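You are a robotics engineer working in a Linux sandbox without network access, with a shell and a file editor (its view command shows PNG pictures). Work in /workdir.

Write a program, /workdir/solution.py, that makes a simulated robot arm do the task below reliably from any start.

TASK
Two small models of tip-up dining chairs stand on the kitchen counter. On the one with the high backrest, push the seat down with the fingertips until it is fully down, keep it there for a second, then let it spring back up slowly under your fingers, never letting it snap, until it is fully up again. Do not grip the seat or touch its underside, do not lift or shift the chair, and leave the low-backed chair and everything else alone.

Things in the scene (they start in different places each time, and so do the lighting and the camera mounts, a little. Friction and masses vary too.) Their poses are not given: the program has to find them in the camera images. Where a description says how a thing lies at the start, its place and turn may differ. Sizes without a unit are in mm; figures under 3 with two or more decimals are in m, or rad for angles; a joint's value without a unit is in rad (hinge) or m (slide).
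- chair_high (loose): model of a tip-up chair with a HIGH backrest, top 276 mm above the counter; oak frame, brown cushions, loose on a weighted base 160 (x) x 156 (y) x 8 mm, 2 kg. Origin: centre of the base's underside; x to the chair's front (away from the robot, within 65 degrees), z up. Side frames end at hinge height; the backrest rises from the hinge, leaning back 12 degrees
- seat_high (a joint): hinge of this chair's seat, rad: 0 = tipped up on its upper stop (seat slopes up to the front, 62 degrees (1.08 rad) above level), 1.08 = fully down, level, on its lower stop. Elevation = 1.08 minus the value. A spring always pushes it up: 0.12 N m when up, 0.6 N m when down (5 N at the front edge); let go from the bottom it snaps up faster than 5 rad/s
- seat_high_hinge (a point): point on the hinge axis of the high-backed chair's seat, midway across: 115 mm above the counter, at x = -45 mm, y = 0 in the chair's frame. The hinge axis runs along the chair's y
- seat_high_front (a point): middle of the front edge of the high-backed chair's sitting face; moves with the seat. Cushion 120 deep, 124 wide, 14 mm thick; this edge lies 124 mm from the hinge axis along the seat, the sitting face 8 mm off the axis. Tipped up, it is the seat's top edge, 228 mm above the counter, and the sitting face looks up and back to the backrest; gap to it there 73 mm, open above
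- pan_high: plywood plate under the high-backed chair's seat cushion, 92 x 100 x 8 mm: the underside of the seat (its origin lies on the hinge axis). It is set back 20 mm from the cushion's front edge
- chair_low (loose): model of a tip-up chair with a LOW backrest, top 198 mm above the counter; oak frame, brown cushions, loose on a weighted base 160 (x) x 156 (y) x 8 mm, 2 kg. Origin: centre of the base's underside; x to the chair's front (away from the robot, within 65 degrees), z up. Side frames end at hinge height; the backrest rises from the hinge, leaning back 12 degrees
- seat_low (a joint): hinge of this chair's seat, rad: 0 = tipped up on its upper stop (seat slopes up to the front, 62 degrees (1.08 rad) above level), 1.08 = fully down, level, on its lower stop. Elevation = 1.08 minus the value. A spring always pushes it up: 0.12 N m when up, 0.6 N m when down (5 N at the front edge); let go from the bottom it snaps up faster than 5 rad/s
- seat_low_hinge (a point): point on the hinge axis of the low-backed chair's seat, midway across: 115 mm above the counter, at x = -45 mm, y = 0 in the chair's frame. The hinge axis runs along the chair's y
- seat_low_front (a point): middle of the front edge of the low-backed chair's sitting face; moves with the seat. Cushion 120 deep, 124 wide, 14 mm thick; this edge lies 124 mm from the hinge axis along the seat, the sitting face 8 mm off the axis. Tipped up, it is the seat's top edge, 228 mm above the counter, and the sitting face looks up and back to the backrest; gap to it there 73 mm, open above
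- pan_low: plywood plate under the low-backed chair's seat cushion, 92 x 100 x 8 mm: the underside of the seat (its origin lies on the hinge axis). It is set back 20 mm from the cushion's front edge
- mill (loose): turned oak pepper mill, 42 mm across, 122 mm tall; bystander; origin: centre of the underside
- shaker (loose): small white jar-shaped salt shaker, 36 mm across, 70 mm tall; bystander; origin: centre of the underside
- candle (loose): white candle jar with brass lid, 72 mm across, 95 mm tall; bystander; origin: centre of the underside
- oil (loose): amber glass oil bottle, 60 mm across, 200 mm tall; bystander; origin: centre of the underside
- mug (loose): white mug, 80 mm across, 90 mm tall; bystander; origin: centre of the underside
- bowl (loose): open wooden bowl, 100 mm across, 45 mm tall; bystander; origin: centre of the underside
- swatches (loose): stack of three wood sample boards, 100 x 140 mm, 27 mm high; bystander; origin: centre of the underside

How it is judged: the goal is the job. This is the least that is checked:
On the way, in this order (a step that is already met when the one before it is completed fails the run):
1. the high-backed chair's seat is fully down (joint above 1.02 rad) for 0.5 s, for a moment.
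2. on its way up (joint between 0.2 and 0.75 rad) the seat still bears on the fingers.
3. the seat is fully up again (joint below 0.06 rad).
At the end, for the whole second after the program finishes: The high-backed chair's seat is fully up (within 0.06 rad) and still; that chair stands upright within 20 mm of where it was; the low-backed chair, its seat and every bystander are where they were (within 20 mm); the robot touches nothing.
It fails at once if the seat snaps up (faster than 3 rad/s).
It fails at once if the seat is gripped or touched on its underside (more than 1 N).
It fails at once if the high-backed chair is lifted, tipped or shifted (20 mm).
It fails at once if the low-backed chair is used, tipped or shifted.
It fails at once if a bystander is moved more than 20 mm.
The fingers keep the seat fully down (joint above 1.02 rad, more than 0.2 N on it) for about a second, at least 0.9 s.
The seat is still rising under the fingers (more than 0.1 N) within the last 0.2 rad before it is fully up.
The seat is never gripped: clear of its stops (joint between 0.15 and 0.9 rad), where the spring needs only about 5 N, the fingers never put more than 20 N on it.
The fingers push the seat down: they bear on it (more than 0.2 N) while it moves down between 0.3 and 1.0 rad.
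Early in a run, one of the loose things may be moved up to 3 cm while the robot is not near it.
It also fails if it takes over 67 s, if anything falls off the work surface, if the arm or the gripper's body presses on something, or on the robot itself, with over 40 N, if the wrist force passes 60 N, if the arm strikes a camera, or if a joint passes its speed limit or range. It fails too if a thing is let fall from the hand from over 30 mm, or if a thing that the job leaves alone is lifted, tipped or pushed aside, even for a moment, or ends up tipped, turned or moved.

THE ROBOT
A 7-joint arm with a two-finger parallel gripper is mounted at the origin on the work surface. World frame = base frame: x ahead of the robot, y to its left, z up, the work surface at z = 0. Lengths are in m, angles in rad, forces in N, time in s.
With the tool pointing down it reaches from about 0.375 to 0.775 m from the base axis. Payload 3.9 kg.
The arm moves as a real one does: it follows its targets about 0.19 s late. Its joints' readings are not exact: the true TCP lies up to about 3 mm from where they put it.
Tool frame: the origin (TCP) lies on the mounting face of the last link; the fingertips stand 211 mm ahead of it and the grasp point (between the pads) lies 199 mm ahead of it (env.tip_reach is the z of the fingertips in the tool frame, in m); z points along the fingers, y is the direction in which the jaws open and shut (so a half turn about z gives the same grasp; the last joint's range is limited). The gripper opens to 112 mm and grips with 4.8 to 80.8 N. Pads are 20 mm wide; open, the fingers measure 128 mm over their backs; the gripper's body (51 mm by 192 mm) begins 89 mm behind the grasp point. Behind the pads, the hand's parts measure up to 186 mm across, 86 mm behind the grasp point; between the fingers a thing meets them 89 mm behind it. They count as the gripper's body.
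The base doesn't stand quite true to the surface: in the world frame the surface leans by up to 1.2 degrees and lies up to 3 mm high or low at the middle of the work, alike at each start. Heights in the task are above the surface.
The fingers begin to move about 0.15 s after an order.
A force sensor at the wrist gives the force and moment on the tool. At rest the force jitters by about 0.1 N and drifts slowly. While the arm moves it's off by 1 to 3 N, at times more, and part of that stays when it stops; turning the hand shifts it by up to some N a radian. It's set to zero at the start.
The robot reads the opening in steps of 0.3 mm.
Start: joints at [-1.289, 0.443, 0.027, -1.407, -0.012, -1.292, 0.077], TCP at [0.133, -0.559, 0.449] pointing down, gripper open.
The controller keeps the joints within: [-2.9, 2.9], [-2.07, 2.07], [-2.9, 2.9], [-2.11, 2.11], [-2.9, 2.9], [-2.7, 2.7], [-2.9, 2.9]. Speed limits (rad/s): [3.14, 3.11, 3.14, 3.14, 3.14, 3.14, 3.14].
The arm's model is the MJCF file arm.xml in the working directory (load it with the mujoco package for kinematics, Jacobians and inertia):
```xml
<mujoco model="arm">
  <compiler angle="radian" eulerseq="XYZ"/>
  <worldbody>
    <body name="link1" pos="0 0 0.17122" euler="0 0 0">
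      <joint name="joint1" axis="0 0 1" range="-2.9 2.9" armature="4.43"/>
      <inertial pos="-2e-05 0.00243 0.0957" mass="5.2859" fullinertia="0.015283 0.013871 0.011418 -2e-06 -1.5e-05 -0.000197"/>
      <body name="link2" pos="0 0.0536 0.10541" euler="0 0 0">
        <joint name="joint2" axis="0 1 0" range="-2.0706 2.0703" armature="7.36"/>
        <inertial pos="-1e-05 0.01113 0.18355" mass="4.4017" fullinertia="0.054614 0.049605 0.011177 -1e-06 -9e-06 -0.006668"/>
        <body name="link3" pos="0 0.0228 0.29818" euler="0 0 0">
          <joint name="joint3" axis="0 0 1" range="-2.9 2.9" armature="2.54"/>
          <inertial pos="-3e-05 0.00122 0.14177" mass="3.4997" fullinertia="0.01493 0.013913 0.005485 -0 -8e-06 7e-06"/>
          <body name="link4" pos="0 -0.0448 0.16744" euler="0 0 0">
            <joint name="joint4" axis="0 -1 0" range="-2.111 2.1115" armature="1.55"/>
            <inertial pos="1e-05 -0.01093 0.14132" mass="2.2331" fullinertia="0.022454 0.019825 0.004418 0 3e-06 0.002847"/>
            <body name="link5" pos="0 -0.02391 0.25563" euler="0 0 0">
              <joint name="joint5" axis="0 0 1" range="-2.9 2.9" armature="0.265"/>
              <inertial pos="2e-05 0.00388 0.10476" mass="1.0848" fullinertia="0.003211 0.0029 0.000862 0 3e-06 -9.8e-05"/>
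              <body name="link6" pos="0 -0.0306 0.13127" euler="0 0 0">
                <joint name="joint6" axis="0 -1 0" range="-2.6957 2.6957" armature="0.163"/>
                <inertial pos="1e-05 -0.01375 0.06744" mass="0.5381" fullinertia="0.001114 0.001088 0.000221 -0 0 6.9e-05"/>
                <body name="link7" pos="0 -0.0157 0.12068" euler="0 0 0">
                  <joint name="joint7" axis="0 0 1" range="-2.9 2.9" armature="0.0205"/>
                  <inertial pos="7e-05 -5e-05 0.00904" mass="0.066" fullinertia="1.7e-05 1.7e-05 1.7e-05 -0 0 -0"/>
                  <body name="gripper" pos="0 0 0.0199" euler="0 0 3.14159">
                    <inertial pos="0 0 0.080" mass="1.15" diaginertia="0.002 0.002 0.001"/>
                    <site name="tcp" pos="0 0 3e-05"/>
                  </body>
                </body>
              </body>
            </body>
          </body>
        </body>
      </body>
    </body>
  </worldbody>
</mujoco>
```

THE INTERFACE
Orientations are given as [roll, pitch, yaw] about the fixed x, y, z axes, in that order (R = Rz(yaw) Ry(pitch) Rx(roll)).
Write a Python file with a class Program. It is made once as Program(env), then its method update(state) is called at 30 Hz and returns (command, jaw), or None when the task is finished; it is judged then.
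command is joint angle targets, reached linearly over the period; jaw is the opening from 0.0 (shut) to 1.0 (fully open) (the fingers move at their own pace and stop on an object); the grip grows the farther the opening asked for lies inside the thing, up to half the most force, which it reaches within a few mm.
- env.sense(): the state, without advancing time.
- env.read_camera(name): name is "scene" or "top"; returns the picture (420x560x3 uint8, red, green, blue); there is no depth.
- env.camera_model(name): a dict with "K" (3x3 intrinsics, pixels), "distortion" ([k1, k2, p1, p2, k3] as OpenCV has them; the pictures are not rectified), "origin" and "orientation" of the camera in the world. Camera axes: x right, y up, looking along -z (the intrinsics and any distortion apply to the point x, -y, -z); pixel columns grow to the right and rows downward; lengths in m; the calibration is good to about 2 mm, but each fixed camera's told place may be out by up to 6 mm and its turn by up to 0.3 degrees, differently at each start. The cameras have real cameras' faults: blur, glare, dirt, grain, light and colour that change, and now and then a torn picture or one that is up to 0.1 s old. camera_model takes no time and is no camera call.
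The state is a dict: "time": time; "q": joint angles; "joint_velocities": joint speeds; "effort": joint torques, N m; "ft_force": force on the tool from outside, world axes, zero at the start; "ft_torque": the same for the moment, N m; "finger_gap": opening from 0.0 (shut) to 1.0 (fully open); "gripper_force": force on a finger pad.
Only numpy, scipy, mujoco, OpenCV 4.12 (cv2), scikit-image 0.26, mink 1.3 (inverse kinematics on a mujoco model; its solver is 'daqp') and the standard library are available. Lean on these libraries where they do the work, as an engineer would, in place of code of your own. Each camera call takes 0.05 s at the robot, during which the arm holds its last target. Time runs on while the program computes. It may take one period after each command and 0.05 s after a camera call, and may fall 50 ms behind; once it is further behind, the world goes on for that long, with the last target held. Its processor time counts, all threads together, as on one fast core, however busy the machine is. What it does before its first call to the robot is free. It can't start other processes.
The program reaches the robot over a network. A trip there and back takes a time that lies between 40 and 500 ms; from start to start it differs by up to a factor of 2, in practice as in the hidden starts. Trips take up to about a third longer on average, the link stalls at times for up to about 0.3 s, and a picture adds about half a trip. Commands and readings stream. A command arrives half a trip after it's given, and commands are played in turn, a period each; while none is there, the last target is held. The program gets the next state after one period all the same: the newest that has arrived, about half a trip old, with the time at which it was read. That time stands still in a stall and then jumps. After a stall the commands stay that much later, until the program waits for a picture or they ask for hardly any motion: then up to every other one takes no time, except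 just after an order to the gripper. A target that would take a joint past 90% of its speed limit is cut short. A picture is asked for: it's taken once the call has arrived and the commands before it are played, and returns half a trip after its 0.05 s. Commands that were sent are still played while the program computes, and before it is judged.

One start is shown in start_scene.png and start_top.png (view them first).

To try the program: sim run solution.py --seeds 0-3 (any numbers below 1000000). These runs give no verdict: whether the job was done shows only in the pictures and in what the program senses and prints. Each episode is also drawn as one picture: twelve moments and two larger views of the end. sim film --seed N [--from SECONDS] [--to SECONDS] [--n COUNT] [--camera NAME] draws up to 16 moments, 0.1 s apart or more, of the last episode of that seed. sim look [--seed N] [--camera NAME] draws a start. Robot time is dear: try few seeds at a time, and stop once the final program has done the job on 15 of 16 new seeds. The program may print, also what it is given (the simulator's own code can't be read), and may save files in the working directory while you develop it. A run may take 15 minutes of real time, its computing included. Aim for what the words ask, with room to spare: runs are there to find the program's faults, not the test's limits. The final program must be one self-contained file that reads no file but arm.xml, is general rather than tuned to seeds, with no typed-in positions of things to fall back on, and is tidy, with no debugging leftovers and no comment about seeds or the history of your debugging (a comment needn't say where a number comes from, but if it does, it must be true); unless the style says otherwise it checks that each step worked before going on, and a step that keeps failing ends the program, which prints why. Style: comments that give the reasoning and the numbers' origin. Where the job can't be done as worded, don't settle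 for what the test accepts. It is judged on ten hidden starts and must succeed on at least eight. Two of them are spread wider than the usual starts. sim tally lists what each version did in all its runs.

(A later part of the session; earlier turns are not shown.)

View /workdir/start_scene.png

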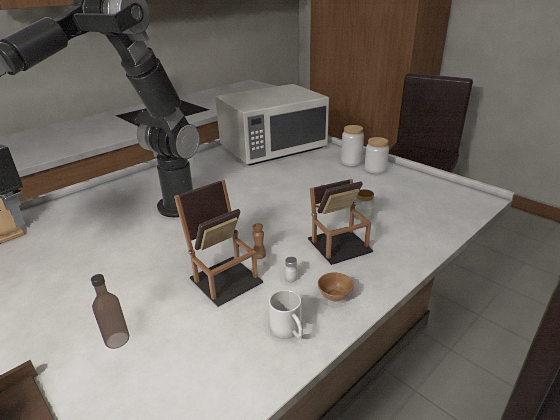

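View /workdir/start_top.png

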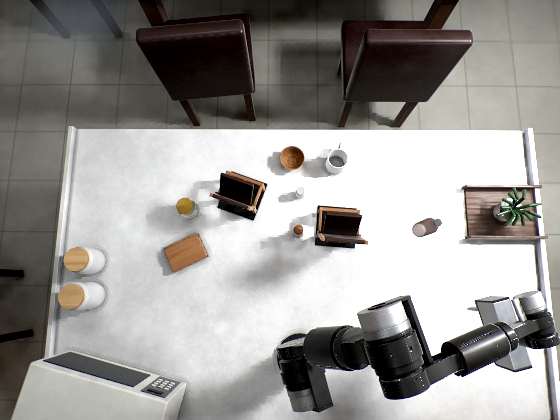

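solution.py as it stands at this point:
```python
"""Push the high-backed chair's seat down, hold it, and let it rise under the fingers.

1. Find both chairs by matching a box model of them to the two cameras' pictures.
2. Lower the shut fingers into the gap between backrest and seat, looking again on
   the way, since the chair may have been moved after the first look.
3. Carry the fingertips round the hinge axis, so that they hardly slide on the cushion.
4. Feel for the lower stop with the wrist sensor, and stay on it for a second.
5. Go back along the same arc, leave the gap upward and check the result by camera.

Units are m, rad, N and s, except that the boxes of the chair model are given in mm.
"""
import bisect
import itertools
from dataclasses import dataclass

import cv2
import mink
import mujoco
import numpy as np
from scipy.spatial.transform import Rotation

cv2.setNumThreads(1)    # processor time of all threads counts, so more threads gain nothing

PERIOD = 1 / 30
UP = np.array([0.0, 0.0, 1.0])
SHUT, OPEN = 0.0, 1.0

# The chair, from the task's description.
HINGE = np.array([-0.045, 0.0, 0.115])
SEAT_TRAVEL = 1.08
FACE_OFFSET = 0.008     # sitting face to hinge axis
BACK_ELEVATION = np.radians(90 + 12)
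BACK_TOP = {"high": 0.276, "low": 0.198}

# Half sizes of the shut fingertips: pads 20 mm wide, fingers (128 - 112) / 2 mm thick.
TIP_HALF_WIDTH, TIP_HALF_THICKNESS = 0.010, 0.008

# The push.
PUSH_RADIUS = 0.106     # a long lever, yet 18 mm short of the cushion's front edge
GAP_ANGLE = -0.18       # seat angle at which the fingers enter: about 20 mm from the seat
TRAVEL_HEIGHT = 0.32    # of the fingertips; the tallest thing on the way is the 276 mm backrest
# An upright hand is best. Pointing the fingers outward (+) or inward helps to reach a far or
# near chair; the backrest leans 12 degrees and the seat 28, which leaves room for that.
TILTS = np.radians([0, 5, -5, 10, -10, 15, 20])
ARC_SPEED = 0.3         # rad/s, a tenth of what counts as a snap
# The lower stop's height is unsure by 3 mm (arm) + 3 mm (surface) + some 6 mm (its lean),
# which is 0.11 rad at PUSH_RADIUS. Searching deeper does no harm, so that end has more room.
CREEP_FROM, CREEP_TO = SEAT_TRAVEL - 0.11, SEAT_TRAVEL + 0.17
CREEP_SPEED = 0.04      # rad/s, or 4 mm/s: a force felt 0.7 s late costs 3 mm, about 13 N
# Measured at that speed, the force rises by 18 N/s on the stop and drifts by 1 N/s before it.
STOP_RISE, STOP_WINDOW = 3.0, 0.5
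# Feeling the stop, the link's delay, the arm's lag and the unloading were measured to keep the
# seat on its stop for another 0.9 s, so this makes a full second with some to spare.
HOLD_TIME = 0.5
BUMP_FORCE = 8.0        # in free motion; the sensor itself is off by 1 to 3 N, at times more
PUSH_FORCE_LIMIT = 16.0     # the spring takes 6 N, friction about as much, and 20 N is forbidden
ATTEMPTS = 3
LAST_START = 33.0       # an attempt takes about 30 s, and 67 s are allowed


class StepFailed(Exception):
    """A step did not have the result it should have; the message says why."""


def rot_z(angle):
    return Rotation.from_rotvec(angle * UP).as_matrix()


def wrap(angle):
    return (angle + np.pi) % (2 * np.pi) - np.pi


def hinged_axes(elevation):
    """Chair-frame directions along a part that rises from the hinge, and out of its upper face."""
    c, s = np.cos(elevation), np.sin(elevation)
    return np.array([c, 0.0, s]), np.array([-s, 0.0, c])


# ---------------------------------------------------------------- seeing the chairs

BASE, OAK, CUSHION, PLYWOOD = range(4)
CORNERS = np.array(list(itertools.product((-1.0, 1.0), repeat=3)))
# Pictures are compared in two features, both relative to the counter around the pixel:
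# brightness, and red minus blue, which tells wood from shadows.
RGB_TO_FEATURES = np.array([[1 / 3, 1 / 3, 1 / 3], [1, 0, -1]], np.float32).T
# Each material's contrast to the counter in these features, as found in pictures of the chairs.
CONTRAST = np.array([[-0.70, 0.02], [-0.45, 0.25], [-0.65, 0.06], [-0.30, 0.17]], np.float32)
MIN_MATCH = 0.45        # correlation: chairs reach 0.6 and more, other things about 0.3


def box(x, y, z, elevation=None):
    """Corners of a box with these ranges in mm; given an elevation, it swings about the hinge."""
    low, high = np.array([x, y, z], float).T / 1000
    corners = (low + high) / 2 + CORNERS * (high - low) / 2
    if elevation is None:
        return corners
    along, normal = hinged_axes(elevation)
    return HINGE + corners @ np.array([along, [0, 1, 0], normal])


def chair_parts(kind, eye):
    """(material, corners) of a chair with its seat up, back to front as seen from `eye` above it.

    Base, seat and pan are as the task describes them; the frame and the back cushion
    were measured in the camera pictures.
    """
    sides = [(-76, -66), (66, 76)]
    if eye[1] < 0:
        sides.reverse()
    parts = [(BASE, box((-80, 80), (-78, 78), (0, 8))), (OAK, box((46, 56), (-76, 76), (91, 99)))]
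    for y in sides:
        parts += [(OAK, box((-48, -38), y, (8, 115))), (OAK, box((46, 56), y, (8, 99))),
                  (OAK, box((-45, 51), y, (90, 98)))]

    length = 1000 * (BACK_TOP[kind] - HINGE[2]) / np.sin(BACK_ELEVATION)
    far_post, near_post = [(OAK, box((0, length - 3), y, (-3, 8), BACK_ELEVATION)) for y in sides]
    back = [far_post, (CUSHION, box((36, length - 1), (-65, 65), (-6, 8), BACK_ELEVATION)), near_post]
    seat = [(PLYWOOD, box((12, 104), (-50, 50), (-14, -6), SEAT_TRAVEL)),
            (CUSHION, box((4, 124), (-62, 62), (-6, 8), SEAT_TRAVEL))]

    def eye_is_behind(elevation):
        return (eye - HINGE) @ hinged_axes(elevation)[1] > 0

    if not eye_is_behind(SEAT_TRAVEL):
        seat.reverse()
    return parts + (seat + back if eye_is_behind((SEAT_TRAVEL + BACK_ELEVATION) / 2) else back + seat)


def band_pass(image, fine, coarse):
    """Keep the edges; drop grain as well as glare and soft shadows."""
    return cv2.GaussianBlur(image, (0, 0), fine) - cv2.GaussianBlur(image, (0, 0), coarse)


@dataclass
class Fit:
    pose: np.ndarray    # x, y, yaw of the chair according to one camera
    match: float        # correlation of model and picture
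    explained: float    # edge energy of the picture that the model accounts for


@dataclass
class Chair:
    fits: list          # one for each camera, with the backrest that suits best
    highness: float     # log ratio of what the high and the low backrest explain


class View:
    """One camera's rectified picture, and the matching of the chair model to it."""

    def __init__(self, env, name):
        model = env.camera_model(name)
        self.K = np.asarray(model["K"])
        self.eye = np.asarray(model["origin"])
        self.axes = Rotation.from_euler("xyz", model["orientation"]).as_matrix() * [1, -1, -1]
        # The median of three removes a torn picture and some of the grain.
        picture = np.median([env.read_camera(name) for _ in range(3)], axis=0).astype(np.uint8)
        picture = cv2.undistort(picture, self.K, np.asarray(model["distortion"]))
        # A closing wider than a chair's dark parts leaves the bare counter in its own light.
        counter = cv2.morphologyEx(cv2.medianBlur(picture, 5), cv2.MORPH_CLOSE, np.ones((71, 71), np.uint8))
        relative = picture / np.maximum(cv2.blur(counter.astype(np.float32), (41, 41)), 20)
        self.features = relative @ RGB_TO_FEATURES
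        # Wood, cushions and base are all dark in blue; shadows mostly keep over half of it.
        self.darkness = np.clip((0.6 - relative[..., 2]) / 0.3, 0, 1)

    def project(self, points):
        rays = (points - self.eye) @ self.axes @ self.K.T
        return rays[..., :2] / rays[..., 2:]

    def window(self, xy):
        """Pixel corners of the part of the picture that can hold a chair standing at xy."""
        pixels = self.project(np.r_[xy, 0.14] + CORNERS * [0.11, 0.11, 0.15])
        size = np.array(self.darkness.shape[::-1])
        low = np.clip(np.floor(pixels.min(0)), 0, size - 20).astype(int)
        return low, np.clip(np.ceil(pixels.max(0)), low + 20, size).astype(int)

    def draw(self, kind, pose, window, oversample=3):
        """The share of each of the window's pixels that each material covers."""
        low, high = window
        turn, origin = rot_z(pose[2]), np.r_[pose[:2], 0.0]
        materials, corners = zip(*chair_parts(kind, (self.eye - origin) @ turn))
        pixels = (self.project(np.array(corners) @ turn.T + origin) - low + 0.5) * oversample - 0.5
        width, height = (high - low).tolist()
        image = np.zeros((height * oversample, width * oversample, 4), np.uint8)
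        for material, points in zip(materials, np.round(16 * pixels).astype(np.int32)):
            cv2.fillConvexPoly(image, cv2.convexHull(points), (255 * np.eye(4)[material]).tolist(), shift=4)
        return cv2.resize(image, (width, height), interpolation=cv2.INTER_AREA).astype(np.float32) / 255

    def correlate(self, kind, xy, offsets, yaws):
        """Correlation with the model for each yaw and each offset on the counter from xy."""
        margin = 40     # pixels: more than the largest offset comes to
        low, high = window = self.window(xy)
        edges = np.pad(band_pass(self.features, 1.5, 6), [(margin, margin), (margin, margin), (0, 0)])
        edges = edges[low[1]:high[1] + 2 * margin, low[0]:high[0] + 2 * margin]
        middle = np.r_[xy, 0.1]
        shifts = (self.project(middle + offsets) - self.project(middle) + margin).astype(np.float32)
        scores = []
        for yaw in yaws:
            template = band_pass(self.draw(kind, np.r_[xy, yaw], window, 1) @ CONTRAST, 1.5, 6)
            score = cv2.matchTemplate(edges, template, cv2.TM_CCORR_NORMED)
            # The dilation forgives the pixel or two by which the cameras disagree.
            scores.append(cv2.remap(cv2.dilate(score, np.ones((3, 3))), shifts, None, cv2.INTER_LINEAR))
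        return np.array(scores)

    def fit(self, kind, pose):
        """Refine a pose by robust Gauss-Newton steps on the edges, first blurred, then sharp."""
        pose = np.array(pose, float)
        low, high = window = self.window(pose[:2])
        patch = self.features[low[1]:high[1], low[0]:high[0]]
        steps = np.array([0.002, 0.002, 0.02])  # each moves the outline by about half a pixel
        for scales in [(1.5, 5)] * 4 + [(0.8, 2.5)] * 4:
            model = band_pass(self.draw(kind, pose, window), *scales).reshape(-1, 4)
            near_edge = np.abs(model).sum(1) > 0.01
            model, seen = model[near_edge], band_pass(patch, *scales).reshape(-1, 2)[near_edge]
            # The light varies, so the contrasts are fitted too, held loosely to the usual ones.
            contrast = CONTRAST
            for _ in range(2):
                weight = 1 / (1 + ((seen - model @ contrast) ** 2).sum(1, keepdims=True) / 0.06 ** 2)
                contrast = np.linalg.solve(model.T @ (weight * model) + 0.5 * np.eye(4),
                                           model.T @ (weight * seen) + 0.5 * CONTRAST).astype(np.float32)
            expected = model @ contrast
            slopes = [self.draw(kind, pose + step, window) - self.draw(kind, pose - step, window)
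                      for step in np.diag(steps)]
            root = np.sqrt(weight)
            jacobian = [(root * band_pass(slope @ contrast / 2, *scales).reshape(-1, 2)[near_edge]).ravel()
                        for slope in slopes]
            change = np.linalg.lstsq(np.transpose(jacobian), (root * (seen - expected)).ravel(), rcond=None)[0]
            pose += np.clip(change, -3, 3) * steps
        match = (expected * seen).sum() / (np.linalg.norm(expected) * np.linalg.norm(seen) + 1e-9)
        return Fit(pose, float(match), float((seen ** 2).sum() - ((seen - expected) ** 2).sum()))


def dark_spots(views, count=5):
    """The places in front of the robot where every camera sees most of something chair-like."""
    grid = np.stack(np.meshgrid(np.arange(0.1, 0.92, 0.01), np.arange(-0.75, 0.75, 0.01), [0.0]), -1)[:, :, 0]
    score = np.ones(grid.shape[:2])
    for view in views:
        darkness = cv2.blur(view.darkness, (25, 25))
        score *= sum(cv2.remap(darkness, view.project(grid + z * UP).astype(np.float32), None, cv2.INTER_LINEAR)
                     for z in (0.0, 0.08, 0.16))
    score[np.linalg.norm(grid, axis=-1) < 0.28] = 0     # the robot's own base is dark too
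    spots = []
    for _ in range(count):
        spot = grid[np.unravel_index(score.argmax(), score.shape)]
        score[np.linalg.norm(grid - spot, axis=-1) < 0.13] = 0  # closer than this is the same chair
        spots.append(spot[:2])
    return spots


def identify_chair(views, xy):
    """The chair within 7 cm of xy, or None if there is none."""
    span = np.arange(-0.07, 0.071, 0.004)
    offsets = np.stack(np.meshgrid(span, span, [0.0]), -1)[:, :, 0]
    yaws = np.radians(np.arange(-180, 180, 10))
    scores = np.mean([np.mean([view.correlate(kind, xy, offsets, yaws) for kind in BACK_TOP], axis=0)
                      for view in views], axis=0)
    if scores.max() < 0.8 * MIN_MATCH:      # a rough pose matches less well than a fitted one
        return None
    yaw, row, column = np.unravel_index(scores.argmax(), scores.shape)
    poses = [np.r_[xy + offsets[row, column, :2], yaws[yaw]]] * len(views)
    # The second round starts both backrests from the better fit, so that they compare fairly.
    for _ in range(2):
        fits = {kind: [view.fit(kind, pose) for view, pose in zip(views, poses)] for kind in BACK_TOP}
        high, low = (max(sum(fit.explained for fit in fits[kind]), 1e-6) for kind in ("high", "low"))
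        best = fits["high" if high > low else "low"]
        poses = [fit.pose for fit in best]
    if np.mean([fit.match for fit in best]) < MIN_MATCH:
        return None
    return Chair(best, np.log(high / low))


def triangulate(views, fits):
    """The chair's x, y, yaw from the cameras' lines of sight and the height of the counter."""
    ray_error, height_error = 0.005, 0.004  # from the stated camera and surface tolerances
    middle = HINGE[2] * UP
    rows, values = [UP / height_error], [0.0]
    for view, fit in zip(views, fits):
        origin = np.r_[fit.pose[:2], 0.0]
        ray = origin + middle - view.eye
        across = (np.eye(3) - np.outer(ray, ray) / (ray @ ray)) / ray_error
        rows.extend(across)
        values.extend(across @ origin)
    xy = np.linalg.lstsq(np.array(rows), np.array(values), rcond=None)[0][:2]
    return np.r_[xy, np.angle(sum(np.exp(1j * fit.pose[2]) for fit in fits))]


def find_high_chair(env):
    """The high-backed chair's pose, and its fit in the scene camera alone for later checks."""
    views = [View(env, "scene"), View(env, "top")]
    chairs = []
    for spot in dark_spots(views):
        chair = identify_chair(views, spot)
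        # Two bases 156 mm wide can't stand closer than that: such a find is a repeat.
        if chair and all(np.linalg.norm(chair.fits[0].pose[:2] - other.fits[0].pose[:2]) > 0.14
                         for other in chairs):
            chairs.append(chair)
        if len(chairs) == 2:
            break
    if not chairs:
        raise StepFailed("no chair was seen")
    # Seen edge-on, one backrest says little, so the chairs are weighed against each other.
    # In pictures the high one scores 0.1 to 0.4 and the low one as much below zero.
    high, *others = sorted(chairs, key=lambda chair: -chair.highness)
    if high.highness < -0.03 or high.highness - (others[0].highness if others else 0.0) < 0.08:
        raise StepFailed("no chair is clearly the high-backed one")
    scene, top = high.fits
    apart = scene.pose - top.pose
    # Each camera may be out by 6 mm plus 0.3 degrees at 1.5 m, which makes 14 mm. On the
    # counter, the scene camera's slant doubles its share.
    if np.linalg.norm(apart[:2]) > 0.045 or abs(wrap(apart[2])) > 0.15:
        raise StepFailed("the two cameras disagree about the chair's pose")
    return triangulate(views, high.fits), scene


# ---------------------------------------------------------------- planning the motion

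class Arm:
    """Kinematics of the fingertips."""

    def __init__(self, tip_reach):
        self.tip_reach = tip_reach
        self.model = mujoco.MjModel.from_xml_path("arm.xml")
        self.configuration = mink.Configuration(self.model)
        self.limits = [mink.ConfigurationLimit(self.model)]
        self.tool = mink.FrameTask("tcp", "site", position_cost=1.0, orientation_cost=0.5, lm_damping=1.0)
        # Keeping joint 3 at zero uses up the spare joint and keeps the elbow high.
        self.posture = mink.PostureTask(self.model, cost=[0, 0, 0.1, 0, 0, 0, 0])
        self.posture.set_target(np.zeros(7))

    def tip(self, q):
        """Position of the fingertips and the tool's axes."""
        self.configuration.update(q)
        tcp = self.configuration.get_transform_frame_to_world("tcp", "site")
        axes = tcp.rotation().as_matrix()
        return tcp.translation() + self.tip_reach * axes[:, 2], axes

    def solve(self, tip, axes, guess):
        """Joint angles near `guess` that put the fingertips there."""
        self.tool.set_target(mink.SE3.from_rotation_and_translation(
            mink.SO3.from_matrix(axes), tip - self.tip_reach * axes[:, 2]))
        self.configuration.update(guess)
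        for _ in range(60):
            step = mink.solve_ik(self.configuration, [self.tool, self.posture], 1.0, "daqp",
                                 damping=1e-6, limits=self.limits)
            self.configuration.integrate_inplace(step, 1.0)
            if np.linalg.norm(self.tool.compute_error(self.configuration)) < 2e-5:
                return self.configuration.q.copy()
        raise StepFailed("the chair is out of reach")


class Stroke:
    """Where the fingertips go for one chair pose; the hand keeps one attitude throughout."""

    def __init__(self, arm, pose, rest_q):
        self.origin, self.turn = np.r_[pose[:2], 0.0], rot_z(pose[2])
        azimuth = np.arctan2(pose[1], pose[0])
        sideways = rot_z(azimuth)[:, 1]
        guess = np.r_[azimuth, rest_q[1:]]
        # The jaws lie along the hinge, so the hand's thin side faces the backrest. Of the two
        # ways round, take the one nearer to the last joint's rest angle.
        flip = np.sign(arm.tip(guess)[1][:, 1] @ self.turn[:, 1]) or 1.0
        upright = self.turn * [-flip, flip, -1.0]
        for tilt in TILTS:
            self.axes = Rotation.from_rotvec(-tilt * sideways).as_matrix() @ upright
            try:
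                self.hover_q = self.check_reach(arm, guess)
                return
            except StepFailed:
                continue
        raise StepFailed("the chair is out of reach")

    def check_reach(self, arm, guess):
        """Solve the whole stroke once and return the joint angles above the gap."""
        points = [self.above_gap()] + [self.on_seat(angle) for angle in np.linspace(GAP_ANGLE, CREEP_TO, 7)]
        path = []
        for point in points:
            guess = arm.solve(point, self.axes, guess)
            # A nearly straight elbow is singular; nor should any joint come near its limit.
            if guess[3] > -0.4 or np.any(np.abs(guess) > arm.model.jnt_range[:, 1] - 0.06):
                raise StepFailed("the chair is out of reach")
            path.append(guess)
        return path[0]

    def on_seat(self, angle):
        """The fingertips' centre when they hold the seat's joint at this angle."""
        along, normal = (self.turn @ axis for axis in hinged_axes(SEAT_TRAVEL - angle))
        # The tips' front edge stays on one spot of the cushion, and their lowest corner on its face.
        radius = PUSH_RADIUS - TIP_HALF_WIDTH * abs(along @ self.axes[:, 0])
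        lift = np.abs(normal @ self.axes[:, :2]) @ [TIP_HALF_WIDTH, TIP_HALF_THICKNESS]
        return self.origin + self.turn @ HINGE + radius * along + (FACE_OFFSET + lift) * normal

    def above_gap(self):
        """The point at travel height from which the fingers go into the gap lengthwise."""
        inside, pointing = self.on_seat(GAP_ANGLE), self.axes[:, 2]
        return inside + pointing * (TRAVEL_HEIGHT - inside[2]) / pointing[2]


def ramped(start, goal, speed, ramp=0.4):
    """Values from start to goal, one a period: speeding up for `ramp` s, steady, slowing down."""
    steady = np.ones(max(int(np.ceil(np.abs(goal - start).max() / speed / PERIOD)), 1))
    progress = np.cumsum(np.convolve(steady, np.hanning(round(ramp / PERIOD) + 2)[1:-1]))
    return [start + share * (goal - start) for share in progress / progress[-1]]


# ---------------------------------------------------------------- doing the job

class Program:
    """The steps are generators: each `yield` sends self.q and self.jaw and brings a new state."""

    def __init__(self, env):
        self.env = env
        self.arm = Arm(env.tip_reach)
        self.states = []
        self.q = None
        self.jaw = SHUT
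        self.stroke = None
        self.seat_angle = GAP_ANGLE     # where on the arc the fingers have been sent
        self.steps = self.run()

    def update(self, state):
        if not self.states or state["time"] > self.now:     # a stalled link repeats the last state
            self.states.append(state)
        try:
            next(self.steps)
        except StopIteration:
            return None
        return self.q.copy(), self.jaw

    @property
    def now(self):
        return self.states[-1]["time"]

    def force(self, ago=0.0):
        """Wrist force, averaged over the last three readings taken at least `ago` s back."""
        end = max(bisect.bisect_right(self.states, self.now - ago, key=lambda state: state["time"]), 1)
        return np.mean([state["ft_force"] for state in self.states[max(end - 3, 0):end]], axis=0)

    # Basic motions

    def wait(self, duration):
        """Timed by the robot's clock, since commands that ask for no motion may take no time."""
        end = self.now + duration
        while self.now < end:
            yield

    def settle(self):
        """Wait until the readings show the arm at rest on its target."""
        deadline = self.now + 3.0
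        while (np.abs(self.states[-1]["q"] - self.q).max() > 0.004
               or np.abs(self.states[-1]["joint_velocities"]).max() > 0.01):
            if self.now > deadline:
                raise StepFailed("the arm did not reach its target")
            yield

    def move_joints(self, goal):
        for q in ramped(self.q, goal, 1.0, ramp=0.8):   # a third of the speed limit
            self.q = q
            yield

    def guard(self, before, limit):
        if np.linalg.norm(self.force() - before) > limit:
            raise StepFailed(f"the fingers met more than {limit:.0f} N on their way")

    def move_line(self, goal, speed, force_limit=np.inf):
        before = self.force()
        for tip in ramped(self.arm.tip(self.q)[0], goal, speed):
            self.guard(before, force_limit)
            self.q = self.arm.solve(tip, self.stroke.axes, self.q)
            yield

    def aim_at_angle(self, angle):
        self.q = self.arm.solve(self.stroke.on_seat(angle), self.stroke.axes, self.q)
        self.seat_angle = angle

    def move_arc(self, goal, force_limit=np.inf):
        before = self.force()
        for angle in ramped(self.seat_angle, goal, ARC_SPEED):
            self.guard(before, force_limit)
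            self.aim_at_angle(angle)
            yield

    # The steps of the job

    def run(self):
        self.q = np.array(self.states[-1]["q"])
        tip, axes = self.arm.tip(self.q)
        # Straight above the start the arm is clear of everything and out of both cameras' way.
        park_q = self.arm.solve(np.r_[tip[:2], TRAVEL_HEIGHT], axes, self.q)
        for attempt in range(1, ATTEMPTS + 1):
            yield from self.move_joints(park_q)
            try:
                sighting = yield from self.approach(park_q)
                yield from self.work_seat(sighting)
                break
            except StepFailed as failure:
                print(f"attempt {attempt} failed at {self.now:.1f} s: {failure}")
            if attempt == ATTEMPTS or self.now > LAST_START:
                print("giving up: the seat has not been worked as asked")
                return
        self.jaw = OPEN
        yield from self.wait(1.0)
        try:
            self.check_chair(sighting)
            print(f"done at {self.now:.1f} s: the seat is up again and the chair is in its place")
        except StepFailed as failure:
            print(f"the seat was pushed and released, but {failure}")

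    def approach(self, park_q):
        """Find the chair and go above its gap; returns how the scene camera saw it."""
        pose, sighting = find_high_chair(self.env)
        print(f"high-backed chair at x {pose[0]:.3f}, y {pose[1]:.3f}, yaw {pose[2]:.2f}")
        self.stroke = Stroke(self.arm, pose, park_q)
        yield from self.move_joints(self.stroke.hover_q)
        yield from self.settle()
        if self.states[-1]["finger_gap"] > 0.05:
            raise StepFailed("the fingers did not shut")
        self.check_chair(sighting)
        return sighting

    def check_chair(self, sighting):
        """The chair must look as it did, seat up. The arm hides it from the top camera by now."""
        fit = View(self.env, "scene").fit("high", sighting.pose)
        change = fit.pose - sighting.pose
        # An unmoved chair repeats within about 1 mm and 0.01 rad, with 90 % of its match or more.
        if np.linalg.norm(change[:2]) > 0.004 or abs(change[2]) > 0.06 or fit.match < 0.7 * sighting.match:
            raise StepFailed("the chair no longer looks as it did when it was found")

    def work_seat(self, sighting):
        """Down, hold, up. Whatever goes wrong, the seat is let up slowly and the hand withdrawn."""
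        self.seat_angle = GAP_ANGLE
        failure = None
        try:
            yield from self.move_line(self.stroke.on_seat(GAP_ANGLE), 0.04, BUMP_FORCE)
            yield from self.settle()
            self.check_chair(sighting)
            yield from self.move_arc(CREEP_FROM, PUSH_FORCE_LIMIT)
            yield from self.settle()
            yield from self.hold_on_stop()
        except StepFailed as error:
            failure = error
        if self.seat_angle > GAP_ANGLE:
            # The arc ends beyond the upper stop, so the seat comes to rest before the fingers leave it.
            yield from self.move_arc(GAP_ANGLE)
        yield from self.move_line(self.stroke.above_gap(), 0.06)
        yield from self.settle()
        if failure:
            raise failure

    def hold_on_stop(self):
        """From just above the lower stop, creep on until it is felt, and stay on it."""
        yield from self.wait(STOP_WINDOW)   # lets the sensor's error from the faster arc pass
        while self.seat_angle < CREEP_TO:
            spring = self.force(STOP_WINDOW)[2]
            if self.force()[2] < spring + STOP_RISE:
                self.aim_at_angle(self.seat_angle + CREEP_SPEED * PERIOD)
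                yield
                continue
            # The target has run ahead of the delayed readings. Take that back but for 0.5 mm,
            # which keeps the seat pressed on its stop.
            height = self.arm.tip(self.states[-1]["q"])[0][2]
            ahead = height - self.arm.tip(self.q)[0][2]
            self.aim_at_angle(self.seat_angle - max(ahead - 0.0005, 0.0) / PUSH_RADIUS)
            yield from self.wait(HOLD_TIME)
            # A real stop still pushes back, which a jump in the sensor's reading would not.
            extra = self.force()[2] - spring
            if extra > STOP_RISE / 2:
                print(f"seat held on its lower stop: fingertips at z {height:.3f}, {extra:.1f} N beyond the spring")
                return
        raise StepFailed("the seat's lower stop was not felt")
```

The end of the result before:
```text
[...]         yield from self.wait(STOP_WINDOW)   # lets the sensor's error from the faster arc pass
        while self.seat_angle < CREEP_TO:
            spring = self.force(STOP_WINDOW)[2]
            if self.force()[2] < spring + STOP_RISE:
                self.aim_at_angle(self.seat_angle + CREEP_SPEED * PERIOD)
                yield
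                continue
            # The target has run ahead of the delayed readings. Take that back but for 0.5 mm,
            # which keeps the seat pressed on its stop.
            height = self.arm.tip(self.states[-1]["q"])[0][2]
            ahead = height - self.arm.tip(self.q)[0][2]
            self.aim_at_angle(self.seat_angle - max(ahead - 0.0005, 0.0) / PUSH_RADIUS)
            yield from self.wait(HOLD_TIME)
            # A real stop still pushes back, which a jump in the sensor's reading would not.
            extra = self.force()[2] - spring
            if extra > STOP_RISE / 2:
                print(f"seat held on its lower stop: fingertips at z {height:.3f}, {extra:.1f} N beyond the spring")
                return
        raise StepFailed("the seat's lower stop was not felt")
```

```bash
cd /workdir; python - <<'E'
import pickle,glob,numpy as np
for f in sorted(glob.glob('data/r*.pkl')):
    L=pickle.load(open(f,'rb'))['log']
    e=[(np.abs(s['q']-q).max(),np.abs(s['joint_velocities']).max()) for i,(s,q) in enumerate(L) if i>20 and np.allclose(q,L[i-18][1],atol=1e-6)]
    print(f,len(e),np.max(e,0).round(4),np.median(e,0).round(4))
E
```

```text
data/r06_2888.pkl 27 [0.0025 0.0031] [0.0007 0.0009]
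data/r07_2889.pkl 29 [0.0062 0.0094] [0.0008 0.0009]
data/r08_5847.pkl 38 [0.0024 0.0081] [0.0009 0.0012]
data/r09_5849.pkl 44 [0.0011 0.0069] [0.0004 0.0008]
data/r10_5846.pkl 43 [0.0006 0.0039] [0.0006 0.0009]
data/r11_5848.pkl 42 [0.0021 0.0138] [0.0007 0.001 ]
data/r12_8568.pkl 46 [0.0014 0.0057] [0.0004 0.001 ]
data/r13_8592.pkl 40 [0.0028 0.0081] [0.0007 0.0011]
data/r14_18843.pkl 37 [0.0009 0.007 ] [0.0007 0.0009]
data/r15_18842.pkl 36 [0.0019 0.014 ] [0.0007 0.0009]
```

```bash
cd /workdir; python - <<'E'
s=open('solution.py').read()
s=s.replace('''        deadline = self.now + 3.0
        while (np.abs(self.states[-1]["q"] - self.q).max() > 0.004''','''        deadline = self.now + 3.0
        # Under load a joint was seen to stick 0.006 rad short of its target; allow twice that.
        while (np.abs(self.states[-1]["q"] - self.q).max() > 0.012''')
open('solution.py','w').write(s)
E
sim run solution.py --seeds 100-107
```

```text
seed 100: ran (30.18 s, 1.68 s of it while the program computed)
  peaks (forces smoothed over 0.04 s; joint_speed as a share of its limit): {'wrist_N': 11.15, 'joint_speed': 0.32}
  printed:
    high-backed chair at x 0.607, y 0.134, yaw -1.10
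    seat held on its lower stop: fingertips at z 0.122, 6.0 N beyond the spring
    done at 28.2 s: the seat is up again and the chair is in its place
seed 101: ran (29.43 s, 1.68 s of it while the program computed)
  peaks (forces smoothed over 0.04 s; joint_speed as a share of its limit): {'wrist_N': 13.61, 'joint_speed': 0.31}
  printed:
    high-backed chair at x 0.546, y -0.240, yaw 0.15
    seat held on its lower stop: fingertips at z 0.125, 6.4 N beyond the spring
    done at 27.4 s: the seat is up again and the chair is in its place
seed 102: ran (32.17 s, 1.92 s of it while the program computed)
  peaks (forces smoothed over 0.04 s; joint_speed as a share of its limit): {'wrist_N': 13.7, 'joint_speed': 0.32}
  printed:
    high-backed chair at x 0.490, y 0.321, yaw -0.42
    seat held on its lower stop: fingertips at z 0.121, 8.0 N beyond the spring
    done at 30.1 s: the seat is up again and the chair is in its place
seed 103: ran (30.42 s, 2.38 s of it while the program computed)
  peaks (forces smoothed over 0.04 s; joint_speed as a share of its limit): {'wrist_N': 16.41, 'joint_speed': 0.32}
  printed:
    high-backed chair at x 0.496, y -0.330, yaw 0.98
    seat held on its lower stop: fingertips at z 0.125, 11.0 N beyond the spring
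    done at 28.4 s: the seat is up again and the chair is in its place
seed 104: ran (32.17 s, 2.05 s of it while the program computed)
  peaks (forces smoothed over 0.04 s; joint_speed as a share of its limit): {'wrist_N': 14.18, 'joint_speed': 0.32}
  printed:
    high-backed chair at x 0.551, y 0.261, yaw -0.79
    seat held on its lower stop: fingertips at z 0.121, 8.5 N beyond the spring
    done at 30.0 s: the seat is up again and the chair is in its place
seed 105: ran (31.35 s, 1.63 s of it while the program computed)
  peaks (forces smoothed over 0.04 s; joint_speed as a share of its limit): {'wrist_N': 13.95, 'joint_speed': 0.32}
  printed:
    high-backed chair at x 0.470, y 0.213, yaw 0.13
    seat held on its lower stop: fingertips at z 0.121, 7.7 N beyond the spring
    done at 29.3 s: the seat is up again and the chair is in its place
seed 106: ran (29.96 s, 1.61 s of it while the program computed)
  peaks (forces smoothed over 0.04 s; joint_speed as a share of its limit): {'wrist_N': 13.38, 'joint_speed': 0.32}
  printed:
    high-backed chair at x 0.650, y -0.178, yaw -0.34
    seat held on its lower stop: fingertips at z 0.125, 8.0 N beyond the spring
    done at 27.8 s: the seat is up again and the chair is in its place
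seed 107: ran (30.7 s, 1.55 s of it while the program computed)
  peaks (forces smoothed over 0.04 s; joint_speed as a share of its limit): {'wrist_N': 13.43, 'joint_speed': 0.32}
  printed:
    high-backed chair at x 0.496, y 0.241, yaw 0.63
    seat held on its lower stop: fingertips at z 0.121, 6.6 N beyond the spring
    done at 28.7 s: the seat is up again and the chair is in its place
seed 100 drawn, picture: /workdir/pics/film_26_100.png
seed 101 drawn, picture: /workdir/pics/film_26_101.png
seed 102 drawn, picture: /workdir/pics/film_26_102.png
seed 103 drawn, picture: /workdir/pics/film_26_103.png
seed 104 drawn, picture: /workdir/pics/film_26_104.png
seed 105 drawn, picture: /workdir/pics/film_26_105.png
seed 106 drawn, picture: /workdir/pics/film_26_106.png
seed 107 drawn, picture: /workdir/pics/film_26_107.png
8 run
```

```bash
cd /workdir; sim run solution.py --seeds 108-115; sim tally; python - <<'E'
import cv2,glob,numpy as np
rows=[]
for s in range(100,116):
    im=cv2.imread(glob.glob(f'pics/film_*_{s}.png')[0])
    t=lambda k:im[(k//4)*225:(k//4+1)*225,(k%4)*300:(k%4+1)*300][30:200,40:240]
    rows.append(np.hstack([t(0),t(6),t(7),t(11)]))
for k in (0,1):
    r=rows[8*k:8*k+8]
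    cv2.imwrite(f'pics/final{k}.png',cv2.resize(np.hstack([np.vstack(r[:4]),np.vstack(r[4:])]),None,fx=1.25,fy=1.25,interpolation=cv2.INTER_CUBIC))
E
```

View /workdir/pics/final0.png

View /workdir/pics/final1.png

```text
seed 108: ran (30.07 s, 1.8 s of it while the program computed)
  peaks (forces smoothed over 0.04 s; joint_speed as a share of its limit): {'wrist_N': 12.16, 'joint_speed': 0.31}
  printed:
    high-backed chair at x 0.607, y 0.133, yaw -0.13
    seat held on its lower stop: fingertips at z 0.122, 6.0 N beyond the spring
    done at 28.2 s: the seat is up again and the chair is in its place
seed 109: ran (28.33 s, 1.78 s of it while the program computed)
  peaks (forces smoothed over 0.04 s; joint_speed as a share of its limit): {'wrist_N': 12.91, 'joint_speed': 0.31}
  printed:
    high-backed chair at x 0.568, y -0.279, yaw -0.46
    seat held on its lower stop: fingertips at z 0.126, 6.7 N beyond the spring
    done at 26.5 s: the seat is up again and the chair is in its place
seed 110: ran (30.32 s, 1.79 s of it while the program computed)
  peaks (forces smoothed over 0.04 s; joint_speed as a share of its limit): {'wrist_N': 14.16, 'joint_speed': 0.31}
  printed:
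    high-backed chair at x 0.513, y -0.251, yaw -0.12
    seat held on its lower stop: fingertips at z 0.125, 8.9 N beyond the spring
    done at 28.1 s: the seat is up again and the chair is in its place
seed 111: ran (31.42 s, 1.62 s of it while the program computed)
  peaks (forces smoothed over 0.04 s; joint_speed as a share of its limit): {'wrist_N': 14.83, 'joint_speed': 0.32}
  printed:
    high-backed chair at x 0.407, y 0.232, yaw 0.79
    seat held on its lower stop: fingertips at z 0.121, 8.6 N beyond the spring
    done at 29.4 s: the seat is up again and the chair is in its place
seed 112: ran (31.39 s, 1.85 s of it while the program computed)
  peaks (forces smoothed over 0.04 s; joint_speed as a share of its limit): {'wrist_N': 14.04, 'joint_speed': 0.31}
  printed:
    high-backed chair at x 0.540, y 0.194, yaw -1.04
    seat held on its lower stop: fingertips at z 0.122, 8.6 N beyond the spring
    done at 29.2 s: the seat is up again and the chair is in its place
seed 113: ran (30.77 s, 1.56 s of it while the program computed)
  peaks (forces smoothed over 0.04 s; joint_speed as a share of its limit): {'wrist_N': 14.13, 'joint_speed': 0.32}
  printed:
    high-backed chair at x 0.536, y 0.153, yaw 0.24
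    seat held on its lower stop: fingertips at z 0.122, 6.7 N beyond the spring
    done at 28.6 s: the seat is up again and the chair is in its place
seed 114: ran (29.07 s, 1.8 s of it while the program computed)
  peaks (forces smoothed over 0.04 s; joint_speed as a share of its limit): {'wrist_N': 12.83, 'joint_speed': 0.31}
  printed:
    high-backed chair at x 0.544, y -0.212, yaw 0.33
    seat held on its lower stop: fingertips at z 0.125, 7.5 N beyond the spring
    done at 27.1 s: the seat is up again and the chair is in its place
seed 115: ran (29.24 s, 1.68 s of it while the program computed)
  peaks (forces smoothed over 0.04 s; joint_speed as a share of its limit): {'wrist_N': 11.85, 'joint_speed': 0.32}
  printed:
    high-backed chair at x 0.527, y -0.192, yaw 1.00
    seat held on its lower stop: fingertips at z 0.124, 7.1 N beyond the spring
    done at 27.3 s: the seat is up again and the chair is in its place
seed 108 drawn, picture: /workdir/pics/film_34_108.png
seed 109 drawn, picture: /workdir/pics/film_34_109.png
seed 110 drawn, picture: /workdir/pics/film_34_110.png
seed 111 drawn, picture: /workdir/pics/film_34_111.png
seed 112 drawn, picture: /workdir/pics/film_34_112.png
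seed 113 drawn, picture: /workdir/pics/film_34_113.png
seed 114 drawn, picture: /workdir/pics/film_34_114.png
seed 115 drawn, picture: /workdir/pics/film_34_115.png
8 run
version 1, dev/grab.py: 6 runs, on seeds 0-5; peak wrist force 0 N, highest fall 0 mm, largest shift of a thing to be left alone 0 mm
version 2, dev/logged.py: 2 runs, on seeds 0-1; peak wrist force 15 N, highest fall 0 mm, largest shift of a thing to be left alone 0 mm
version 3, dev/logged.py: 6 runs, on seeds 2-3,6-9; peak wrist force 15 N, highest fall 0 mm, largest shift of a thing to be left alone 0 mm
version 4, dev/i1.py: 1 runs, on seeds 9; peak wrist force 12 N, highest fall 0 mm, largest shift of a thing to be left alone 0 mm
version 5, dev/i2.py: 1 runs, on seeds 1; peak wrist force 12 N, highest fall 0 mm, largest shift of a thing to be left alone 0 mm
version 6, dev/logged.py: 2 runs, on seeds 4-5; peak wrist force 14 N, highest fall 0 mm, largest shift of a thing to be left alone 0 mm
version 7, solution.py as it stands: 16 runs, on seeds 100-115; peak wrist force 16 N, highest fall 0 mm, largest shift of a thing to be left alone 0 mm
```

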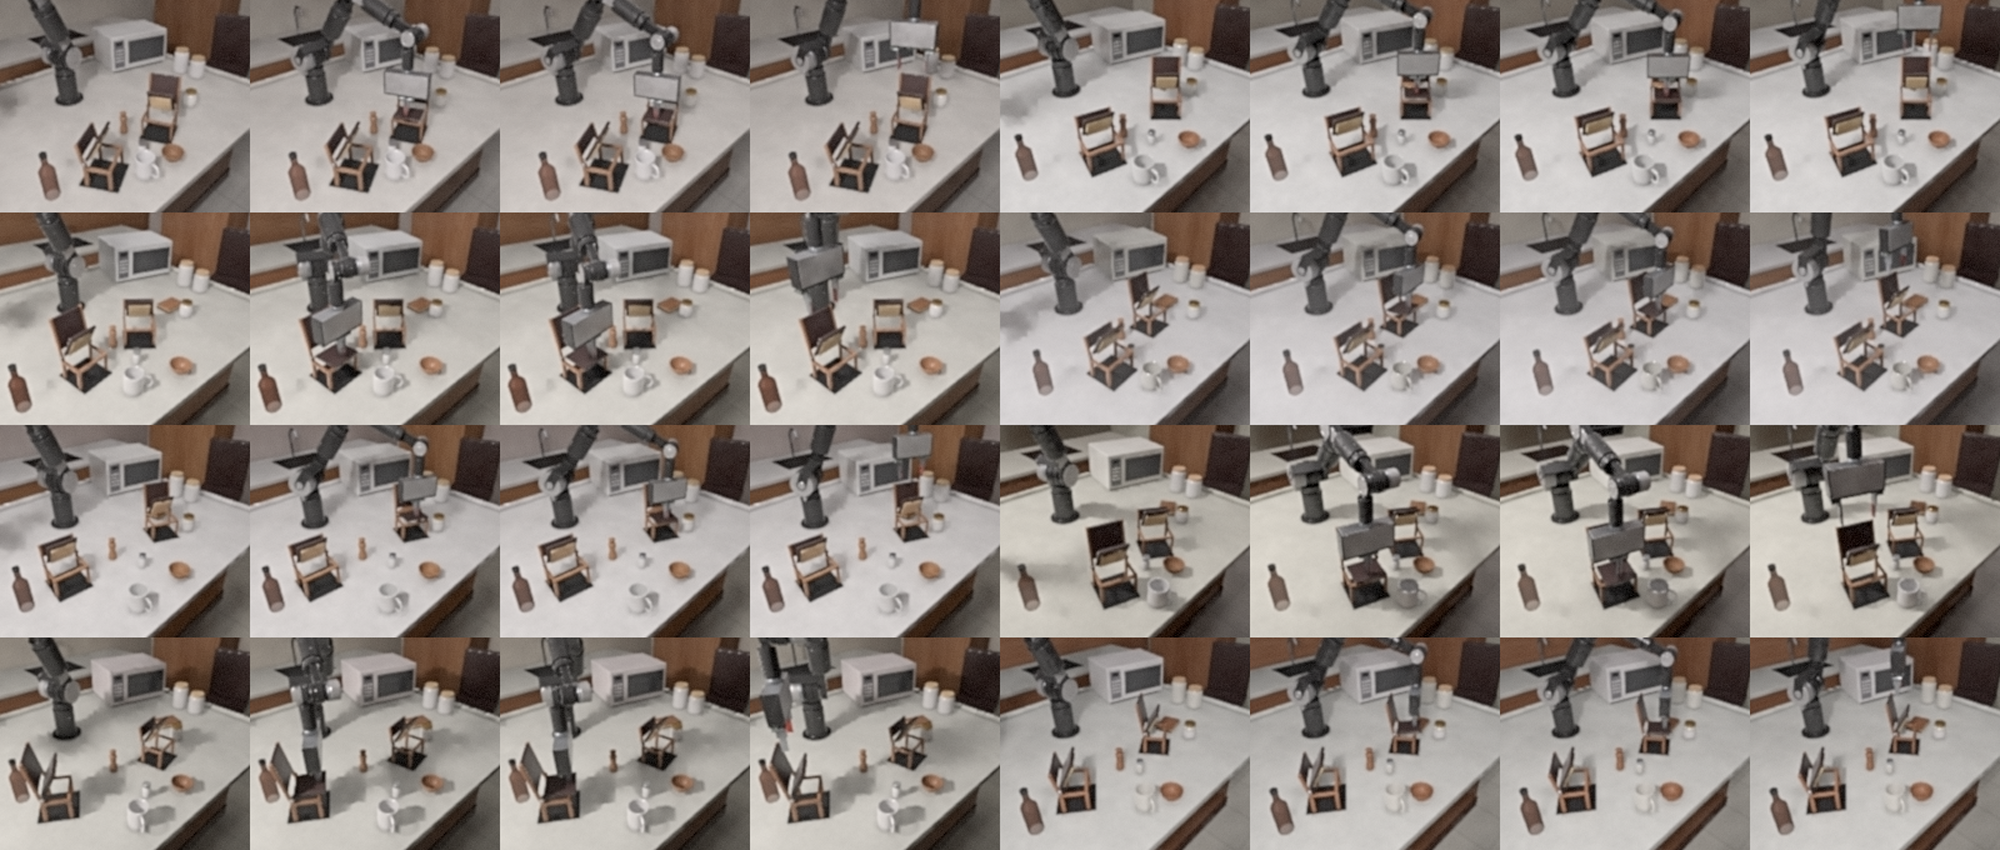

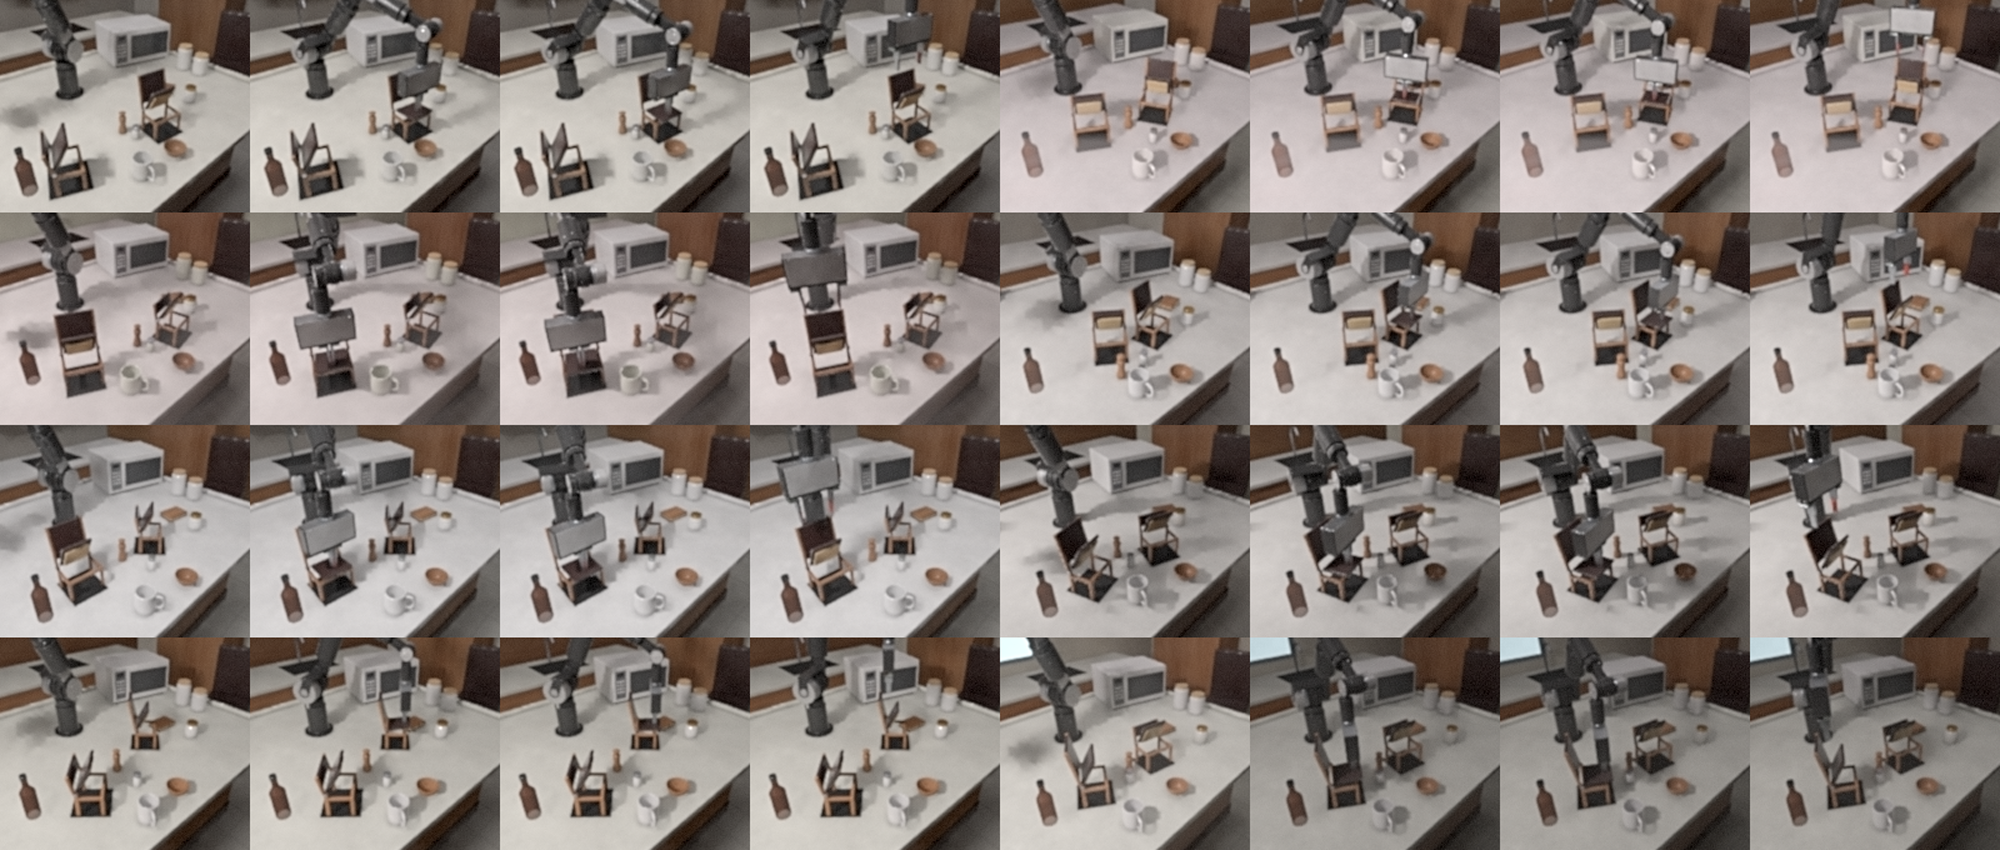

